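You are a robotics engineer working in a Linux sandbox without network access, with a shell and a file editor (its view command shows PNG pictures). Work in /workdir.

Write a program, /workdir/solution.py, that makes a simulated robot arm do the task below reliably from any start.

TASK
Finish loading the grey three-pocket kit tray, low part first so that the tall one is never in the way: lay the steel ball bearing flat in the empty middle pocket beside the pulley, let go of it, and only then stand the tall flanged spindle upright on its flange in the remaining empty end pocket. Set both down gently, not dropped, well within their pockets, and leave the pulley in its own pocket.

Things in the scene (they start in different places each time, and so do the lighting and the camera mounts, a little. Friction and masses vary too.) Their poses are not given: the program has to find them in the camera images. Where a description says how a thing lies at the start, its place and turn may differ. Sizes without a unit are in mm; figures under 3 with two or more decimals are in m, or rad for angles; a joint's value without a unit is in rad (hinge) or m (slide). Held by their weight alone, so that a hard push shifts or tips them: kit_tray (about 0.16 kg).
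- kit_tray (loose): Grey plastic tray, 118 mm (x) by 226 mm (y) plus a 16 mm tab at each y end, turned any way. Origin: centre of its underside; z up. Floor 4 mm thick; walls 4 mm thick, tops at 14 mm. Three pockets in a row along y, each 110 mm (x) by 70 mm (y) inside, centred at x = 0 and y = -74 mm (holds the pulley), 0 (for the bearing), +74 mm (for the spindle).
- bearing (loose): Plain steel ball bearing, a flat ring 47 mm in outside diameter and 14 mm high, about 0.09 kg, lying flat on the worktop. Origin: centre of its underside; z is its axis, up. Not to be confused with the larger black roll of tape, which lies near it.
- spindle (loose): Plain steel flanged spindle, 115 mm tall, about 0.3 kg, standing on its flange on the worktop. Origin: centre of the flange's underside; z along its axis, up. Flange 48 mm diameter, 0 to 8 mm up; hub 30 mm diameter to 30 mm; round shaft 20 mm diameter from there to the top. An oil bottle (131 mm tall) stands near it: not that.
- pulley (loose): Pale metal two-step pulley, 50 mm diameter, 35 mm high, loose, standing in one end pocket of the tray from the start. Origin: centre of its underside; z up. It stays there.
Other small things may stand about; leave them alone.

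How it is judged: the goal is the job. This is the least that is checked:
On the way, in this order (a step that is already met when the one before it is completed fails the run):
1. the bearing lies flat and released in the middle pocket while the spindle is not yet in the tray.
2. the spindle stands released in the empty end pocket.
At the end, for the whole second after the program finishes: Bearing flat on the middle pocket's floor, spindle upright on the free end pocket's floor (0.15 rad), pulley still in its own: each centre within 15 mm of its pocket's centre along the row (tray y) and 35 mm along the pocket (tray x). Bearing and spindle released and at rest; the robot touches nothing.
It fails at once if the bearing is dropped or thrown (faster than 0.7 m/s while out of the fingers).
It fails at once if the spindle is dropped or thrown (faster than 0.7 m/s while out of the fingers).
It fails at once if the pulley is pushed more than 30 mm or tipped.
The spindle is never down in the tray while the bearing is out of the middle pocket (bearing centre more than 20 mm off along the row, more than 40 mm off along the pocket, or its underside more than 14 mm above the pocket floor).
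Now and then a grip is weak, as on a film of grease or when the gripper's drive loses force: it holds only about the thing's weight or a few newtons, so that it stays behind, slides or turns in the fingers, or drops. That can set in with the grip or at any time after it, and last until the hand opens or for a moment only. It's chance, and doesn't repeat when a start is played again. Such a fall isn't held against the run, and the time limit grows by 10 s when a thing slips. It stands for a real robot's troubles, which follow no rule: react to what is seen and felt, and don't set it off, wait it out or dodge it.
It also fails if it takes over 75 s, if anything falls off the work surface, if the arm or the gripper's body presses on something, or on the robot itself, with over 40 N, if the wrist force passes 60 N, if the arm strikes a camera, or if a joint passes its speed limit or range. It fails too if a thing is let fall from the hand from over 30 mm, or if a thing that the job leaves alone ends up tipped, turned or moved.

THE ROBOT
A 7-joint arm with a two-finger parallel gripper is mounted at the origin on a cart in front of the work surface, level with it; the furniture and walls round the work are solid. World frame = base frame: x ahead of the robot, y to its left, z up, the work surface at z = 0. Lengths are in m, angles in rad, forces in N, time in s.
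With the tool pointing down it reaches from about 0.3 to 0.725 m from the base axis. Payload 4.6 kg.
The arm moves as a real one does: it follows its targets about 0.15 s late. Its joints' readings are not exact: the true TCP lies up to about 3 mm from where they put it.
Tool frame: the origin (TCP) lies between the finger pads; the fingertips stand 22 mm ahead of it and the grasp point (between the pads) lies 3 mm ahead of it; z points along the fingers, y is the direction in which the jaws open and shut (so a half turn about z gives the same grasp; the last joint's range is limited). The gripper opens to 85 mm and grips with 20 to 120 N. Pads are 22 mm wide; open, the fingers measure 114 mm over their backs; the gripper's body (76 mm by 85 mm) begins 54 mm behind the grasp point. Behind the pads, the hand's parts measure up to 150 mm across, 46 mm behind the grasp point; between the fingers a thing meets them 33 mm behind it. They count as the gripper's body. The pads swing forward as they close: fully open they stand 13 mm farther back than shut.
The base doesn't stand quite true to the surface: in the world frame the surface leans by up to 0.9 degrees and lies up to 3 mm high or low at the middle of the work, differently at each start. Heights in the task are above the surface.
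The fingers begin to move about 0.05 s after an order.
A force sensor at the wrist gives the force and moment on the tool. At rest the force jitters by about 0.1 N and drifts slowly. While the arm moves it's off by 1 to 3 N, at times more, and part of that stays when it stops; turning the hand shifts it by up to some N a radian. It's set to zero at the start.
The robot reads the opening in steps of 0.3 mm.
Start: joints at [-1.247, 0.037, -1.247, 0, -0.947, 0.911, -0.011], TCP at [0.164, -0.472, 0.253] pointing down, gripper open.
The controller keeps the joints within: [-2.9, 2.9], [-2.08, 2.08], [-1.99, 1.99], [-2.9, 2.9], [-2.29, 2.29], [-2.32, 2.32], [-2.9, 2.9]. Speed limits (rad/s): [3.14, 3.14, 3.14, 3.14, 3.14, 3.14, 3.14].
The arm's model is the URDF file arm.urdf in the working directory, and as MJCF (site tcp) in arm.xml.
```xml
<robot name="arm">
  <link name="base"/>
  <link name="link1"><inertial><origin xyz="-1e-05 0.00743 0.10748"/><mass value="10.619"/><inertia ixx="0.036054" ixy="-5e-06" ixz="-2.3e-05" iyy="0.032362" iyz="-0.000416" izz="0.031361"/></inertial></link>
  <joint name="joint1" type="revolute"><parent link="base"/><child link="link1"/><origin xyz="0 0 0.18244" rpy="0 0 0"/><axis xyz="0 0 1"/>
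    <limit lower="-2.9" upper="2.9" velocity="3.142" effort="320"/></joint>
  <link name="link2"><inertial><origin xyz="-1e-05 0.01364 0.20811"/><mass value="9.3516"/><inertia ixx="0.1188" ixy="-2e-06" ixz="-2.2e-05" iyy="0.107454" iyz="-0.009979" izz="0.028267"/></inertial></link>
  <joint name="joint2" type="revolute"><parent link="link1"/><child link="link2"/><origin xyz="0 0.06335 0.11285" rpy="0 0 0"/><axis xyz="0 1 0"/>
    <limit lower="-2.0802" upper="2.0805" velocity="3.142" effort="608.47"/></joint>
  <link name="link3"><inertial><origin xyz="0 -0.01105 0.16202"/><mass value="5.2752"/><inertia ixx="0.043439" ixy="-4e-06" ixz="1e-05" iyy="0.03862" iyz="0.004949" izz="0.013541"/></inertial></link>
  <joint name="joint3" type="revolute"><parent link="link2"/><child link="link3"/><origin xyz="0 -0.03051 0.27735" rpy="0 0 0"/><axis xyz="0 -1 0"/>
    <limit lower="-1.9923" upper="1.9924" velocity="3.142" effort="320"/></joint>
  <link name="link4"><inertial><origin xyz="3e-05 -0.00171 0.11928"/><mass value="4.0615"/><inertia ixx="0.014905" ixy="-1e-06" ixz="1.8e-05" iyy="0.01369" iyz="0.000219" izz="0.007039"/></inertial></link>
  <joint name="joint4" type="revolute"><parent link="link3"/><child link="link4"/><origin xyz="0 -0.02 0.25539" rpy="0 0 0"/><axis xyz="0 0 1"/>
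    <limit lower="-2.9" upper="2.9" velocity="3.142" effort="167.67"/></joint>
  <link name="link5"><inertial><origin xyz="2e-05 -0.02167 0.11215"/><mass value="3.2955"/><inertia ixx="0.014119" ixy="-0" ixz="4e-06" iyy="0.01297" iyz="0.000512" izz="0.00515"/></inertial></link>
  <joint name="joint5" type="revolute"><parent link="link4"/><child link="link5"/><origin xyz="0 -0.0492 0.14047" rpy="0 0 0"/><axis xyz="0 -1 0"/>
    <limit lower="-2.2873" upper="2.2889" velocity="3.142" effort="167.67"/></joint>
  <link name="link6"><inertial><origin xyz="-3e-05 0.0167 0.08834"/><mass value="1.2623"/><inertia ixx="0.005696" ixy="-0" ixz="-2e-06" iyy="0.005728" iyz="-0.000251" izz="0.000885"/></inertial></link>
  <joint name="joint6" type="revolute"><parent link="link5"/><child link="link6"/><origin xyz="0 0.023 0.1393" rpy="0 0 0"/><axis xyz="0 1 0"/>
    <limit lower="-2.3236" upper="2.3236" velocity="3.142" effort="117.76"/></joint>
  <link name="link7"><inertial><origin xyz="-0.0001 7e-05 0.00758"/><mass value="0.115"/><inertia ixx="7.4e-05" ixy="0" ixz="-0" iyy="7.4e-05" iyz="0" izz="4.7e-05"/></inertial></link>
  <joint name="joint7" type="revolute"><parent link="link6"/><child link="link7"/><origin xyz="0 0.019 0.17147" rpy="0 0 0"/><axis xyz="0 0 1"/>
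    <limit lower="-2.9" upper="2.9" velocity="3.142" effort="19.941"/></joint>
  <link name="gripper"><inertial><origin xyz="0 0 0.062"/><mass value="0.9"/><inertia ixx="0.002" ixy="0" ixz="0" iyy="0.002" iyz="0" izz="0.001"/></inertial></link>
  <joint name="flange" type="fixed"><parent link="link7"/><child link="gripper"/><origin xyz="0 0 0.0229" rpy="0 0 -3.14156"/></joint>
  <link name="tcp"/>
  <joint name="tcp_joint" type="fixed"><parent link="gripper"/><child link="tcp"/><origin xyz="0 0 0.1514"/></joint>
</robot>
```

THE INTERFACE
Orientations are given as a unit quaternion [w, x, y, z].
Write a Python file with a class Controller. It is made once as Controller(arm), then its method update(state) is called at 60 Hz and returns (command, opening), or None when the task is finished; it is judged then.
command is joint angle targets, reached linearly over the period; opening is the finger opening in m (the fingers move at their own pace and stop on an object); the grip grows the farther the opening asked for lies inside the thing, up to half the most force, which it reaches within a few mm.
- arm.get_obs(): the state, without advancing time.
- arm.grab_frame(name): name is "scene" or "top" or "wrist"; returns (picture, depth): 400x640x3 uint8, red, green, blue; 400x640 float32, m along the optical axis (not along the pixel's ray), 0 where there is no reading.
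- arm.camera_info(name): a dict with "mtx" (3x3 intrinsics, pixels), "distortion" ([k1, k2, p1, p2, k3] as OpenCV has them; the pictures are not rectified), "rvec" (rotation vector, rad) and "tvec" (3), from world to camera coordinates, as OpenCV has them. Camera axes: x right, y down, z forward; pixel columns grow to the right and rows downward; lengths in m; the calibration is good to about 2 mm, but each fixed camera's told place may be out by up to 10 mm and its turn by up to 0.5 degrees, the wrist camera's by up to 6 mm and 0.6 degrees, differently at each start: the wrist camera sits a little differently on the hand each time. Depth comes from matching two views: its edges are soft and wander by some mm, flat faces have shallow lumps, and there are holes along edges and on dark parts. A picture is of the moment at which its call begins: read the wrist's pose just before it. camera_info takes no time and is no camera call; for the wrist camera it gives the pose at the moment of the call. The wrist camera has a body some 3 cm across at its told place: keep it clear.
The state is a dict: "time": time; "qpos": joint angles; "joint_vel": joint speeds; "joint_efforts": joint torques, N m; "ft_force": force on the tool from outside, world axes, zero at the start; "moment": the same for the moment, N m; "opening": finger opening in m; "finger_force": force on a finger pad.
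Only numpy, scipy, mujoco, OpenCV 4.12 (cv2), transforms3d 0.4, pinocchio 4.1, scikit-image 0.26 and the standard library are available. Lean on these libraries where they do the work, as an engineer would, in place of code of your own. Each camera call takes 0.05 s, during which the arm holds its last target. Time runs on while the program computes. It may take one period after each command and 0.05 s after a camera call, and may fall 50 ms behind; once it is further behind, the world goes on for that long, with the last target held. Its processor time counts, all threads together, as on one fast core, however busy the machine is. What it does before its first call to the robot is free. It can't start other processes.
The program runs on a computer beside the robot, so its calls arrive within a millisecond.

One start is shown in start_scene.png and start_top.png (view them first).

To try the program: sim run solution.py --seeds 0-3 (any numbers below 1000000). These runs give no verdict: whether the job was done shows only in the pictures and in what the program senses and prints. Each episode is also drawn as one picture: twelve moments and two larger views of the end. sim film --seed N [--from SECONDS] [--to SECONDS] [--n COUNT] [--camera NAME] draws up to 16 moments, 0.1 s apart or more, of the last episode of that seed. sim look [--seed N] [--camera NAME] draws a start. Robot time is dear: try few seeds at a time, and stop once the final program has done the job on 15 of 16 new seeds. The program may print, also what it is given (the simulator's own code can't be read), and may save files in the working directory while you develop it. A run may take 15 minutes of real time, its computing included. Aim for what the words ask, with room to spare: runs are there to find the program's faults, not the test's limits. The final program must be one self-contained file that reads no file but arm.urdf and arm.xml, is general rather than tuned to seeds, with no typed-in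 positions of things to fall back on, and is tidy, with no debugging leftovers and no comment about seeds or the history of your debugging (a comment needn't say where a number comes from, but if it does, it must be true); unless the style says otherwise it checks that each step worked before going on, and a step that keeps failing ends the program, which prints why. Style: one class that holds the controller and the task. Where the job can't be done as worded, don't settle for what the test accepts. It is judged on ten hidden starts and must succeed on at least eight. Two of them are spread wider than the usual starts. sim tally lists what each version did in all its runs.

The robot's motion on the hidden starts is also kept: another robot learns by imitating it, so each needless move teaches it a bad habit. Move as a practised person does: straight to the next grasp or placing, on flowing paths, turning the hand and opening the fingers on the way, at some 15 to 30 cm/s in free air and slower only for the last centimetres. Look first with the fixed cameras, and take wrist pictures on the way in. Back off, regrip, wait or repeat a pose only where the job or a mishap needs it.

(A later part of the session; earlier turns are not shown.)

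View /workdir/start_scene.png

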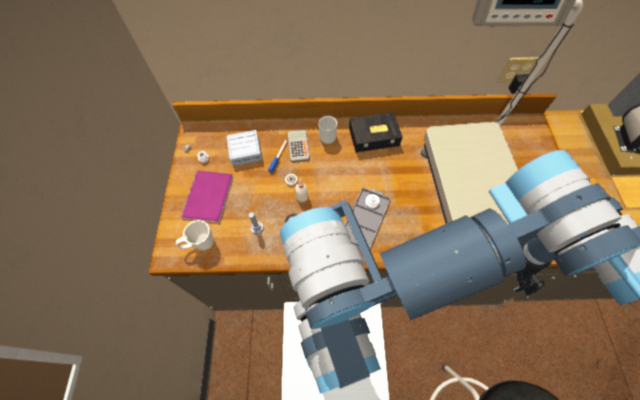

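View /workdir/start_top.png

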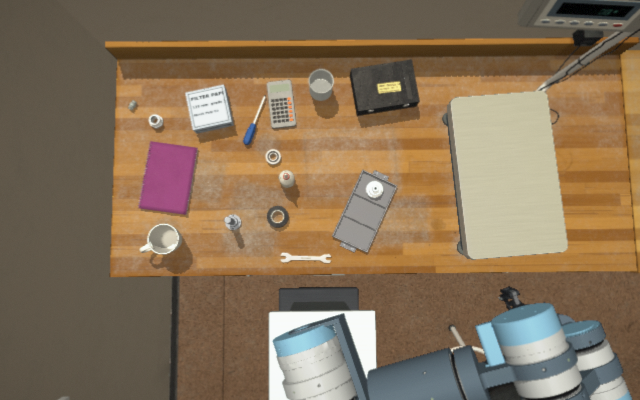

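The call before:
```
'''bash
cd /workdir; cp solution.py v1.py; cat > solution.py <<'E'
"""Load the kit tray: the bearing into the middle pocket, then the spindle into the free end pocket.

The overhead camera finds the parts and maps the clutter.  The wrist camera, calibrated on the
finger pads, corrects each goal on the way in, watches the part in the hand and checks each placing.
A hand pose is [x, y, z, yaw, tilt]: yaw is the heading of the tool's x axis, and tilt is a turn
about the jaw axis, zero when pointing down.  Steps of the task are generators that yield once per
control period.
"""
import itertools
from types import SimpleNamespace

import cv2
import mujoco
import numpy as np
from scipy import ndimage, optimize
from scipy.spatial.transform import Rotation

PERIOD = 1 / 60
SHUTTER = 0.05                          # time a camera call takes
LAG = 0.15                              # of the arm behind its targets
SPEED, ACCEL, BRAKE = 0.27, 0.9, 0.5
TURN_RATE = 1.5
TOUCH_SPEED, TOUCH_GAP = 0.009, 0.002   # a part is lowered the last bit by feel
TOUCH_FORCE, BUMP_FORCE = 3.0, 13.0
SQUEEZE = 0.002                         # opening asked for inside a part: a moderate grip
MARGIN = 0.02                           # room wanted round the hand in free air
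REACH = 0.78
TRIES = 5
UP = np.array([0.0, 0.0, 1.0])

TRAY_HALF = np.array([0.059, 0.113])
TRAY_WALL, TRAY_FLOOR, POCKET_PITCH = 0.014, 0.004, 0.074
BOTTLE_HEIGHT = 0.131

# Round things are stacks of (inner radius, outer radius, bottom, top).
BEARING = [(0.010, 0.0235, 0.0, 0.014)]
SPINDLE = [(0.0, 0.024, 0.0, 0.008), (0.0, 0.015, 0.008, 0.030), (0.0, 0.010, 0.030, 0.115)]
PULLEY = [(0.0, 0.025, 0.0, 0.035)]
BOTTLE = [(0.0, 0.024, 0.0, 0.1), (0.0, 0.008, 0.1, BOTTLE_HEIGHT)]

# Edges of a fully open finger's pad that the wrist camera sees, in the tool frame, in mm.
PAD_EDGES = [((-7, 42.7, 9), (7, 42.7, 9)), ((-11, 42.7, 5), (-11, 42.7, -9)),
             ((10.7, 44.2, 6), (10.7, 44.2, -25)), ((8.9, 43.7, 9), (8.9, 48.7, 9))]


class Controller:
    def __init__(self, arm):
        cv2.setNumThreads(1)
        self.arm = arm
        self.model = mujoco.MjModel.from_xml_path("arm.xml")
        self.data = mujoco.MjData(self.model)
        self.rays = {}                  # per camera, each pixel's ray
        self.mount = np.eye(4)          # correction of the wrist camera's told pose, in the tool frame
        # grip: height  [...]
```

```text
    survey {'tray': (array([ 0.569 , -0.0767,  2.8158]), 0.9074573516845703), 'bearing': (array([0.5795, 0.254 , 0.    ]), 0.8881584167480469), 'spindle': (array([0.508 , 0.2097, 0.    ]), 0.8369741712297712)}
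    pulley 1.8067455
         17312 function calls (17287 primitive calls) in 2.309 seconds

   Ordered by: cumulative time
   List reduced from 353 to 14 due to restriction <14>

   ncalls  tottime  percall  cumtime  percall filename:lineno(function)
        1    0.000    0.000    1.913    1.913 /workdir/solution.py:728(survey)
       63    0.003    0.000    1.625    0.026 /workdir/solution.py:757(mean_over)
       63    1.618    0.026    1.618    0.026 {filter2D}
        1    0.016    0.016    1.574    1.574 /workdir/solution.py:761(find_tray)
        1    0.075    0.075    0.396    0.396 /workdir/solution.py:621(calibrate_wrist)
      124    0.032    0.000    0.227    0.002 /workdir/solution.py:603(project)
       70    0.003    0.000    0.213    0.003 /workdir/solution.py:631(sharpness)
        1    0.006    0.006    0.167    0.167 /workdir/solution.py:788(find_bearing)
        2    0.000    0.000    0.138    0.069 /workdir/off.py:6(<lambda>)
        2    0.005    0.003    0.138    0.069 /workdir/solution.py:567(make_view)
        8    0.009    0.001    0.099    0.012 /workdir/solution.py:703(match)
        4    0.000    0.000    0.095    0.024 /workdir/solution.py:793(<genexpr>)
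      290    0.081    0.000    0.081    0.000 {method 'astype' of 'numpy.ndarray' objects}
        2    0.073    0.036    0.073    0.036 {undistortPoints}


3.47
    tray 0.835 [  5. -10.  20.] -2.241
    ms 13 36
4.23
    see bearing 1.0 [-1.6512 -3.0776 -0.8338] [ 0.0027 -0.0033  1.    ]
    ms 9 23
4.45
    see bearing 1.0 [-0.0702 -0.8279 -1.0239] [ 0.0311 -0.0056  0.9995]
    ms 11 23
4.7
    see bearing 1.0 [ 0.0782 -0.561  -0.8497] [ 0.0204 -0.0149  0.9997]
    ms 12 23
6.35
    held 1.0 [-1.1042 -0.4863  1.3696] [ 0.0122  0.0116 -0.9999] 58.587
    tray 0.0 [-15. -15. -40.] -1.175
    ms 13 49
7.73
    held 1.0 [-0.8103 -0.2771  1.6631] [ 0.0028  0.0222 -0.9998] 61.172
    tray 0.019 [13.5  11.25 -5.  ] -1.567
    ms 13 47
7.98
    held 1.0 [-0.7163 -0.3117  1.5736] [-0.0044  0.0107 -0.9999] 61.172
    tray 0.34 [  0.75  -2.25 -10.  ] -1.318
    ms 12 47
8.2
    held 1.0 [-1.1355 -0.5605  1.6672] [ 0.0071  0.0197 -0.9998] 61.173
    tray 0.836 [  0.75  -3.   -10.  ] -1.45
    ms 10 52
11.22
    check bearing 1.0 [1.7885 0.3669] [-1.814   0.2067 -0.705 ] [ 0.0038 -0.0103  0.9999]
    see spindle 0.6 [ 0.28   -0.446  -0.1248] [ 0.0229 -0.0034  0.9997]
    ms 14 52
11.42
    check bearing 0.242 [ 2.9219 -3.7865] [-1.6013  4.5068 -2.7115] [ 0.1099 -0.0943  0.9895]
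    see spindle 1.0 [ 0.0325 -0.3801 -0.4287] [0.0182 0.0005 0.9998]
    ms 11 51
11.7
    check bearing 0.0 [0. 0.] [0. 0. 0.] [0. 0. 1.]
    see spindle 1.0 [-0.7349 -0.1059 -0.4119] [ 0.0164 -0.0002  0.9999]
    ms 11 37
13.48
    held 1.0 [-1.335  -1.1834  0.5707] [ 0.0068  0.0084 -0.9999] 58.297
    tray 0.0 [-15. -15. -40.] -1.31
    ms 15 50
14.57
    held 1.0 [-1.3816 -0.7683  0.647 ] [ 0.0058  0.0042 -1.    ] 58.631
    tray 0.725 [-1.5  1.5 -5. ] -1.555
    ms 11 51
14.82
    held 1.0 [-1.1913 -0.8561  0.7678] [ 0.0035  0.0078 -1.    ] 58.64
    tray 0.838 [ 0.   -0.75 -5.  ] -1.527
    ms 14 54
15.05
    held 1.0 [-1.0723 -0.7637  0.6565] [ 0.0026  0.0036 -1.    ] 58.638
    tray 0.843 [ 0.   -0.75  0.  ] -1.468
    ms 12 52
17.42
    check spindle 1.0 [-0.4219 -0.2504] [ 0.4798  0.1022 -0.2953] [ 0.0212 -0.0025  0.9998]
    find 1.0 [ 0.5504 -0.1595  0.0026] [ 0.015  -0.0058  0.9999] [1.   1.   0.33]
    find 1.0 [ 0.5745 -0.0892  0.0016] [0.0221 0.0036 0.9997] [1.   1.   0.19 0.18 0.   0.  ]
    ms 9 1032
17.68
    check spindle 1.0 [-0.0922 -0.1384] [ 0.1317  0.1016 -0.4793] [ 0.0253 -0.0026  0.9997]
    find 1.0 [ 0.5504 -0.1598  0.0027] [ 0.0178 -0.0037  0.9998] [1.   1.   0.26 0.23]
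    find 1.0 [ 0.5746 -0.089   0.0017] [0.0145 0.0085 0.9999] [1.   1.   0.38 0.14 0.02 0.  ]
    ms 12 1057
18.13
    check spindle 1.0 [-0.7759 -0.5787] [ 0.9203  0.2999 -0.4458] [ 0.0144 -0.0045  0.9999]
    find 1.0 [ 0.5508 -0.1597  0.0029] [ 0.0071 -0.0017  1.    ] [1.   1.   0.16]
    find 1.0 [ 0.5746 -0.0888  0.0016] [ 0.0106 -0.0009  0.9999] [1.   1.   0.07 0.04 0.04 0.  ]
    ms 13 753
21.08
    check spindle 1.0 [-1.9456 -1.3376] [ 2.2714  0.6445 -0.3501] [ 0.0044 -0.003   1.    ]
    find 1.0 [ 0.5522 -0.1592  0.0021] [0.0034 0.0013 1.    ] [1.   1.   0.45 0.32 0.25 0.18]
    find 1.0 [ 0.5756 -0.088   0.0017] [ 0.0064 -0.0005  1.    ] [1.   1.   0.41 0.2  0.19 0.03]
    ms 15 975
23.27
    check spindle 0.812 [-0.8974 -0.9841] [ 1.1652  0.6451 -0.1666] [0.0064 0.005  1.    ]
    find 0.475 [ 0.5463 -0.1638  0.1153] [ 0.0854  0.0875 -0.9925] [0.47 0.44 0.26 0.09 0.02]
    find 1.0 [ 0.5743 -0.088   0.0018] [ 0.0194 -0.0176  0.9997] [1.   1.   0.34 0.24 0.13 0.11]
    ms 14 808
25.52
    check spindle 0.936 [-0.3084 -1.0517] [ 0.6288  0.8977 -0.5265] [ 0.0111 -0.0181  0.9998]
    find 0.951 [ 0.5504 -0.159   0.0028] [ 0.0165 -0.0176  0.9997] [0.95 0.95 0.51 0.24 0.23 0.18]
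    find 1.0 [ 0.5742 -0.0892  0.0018] [ 0.0234 -0.0025  0.9997] [1.   1.   0.43 0.43 0.42 0.42]
    ms 14 1318
```

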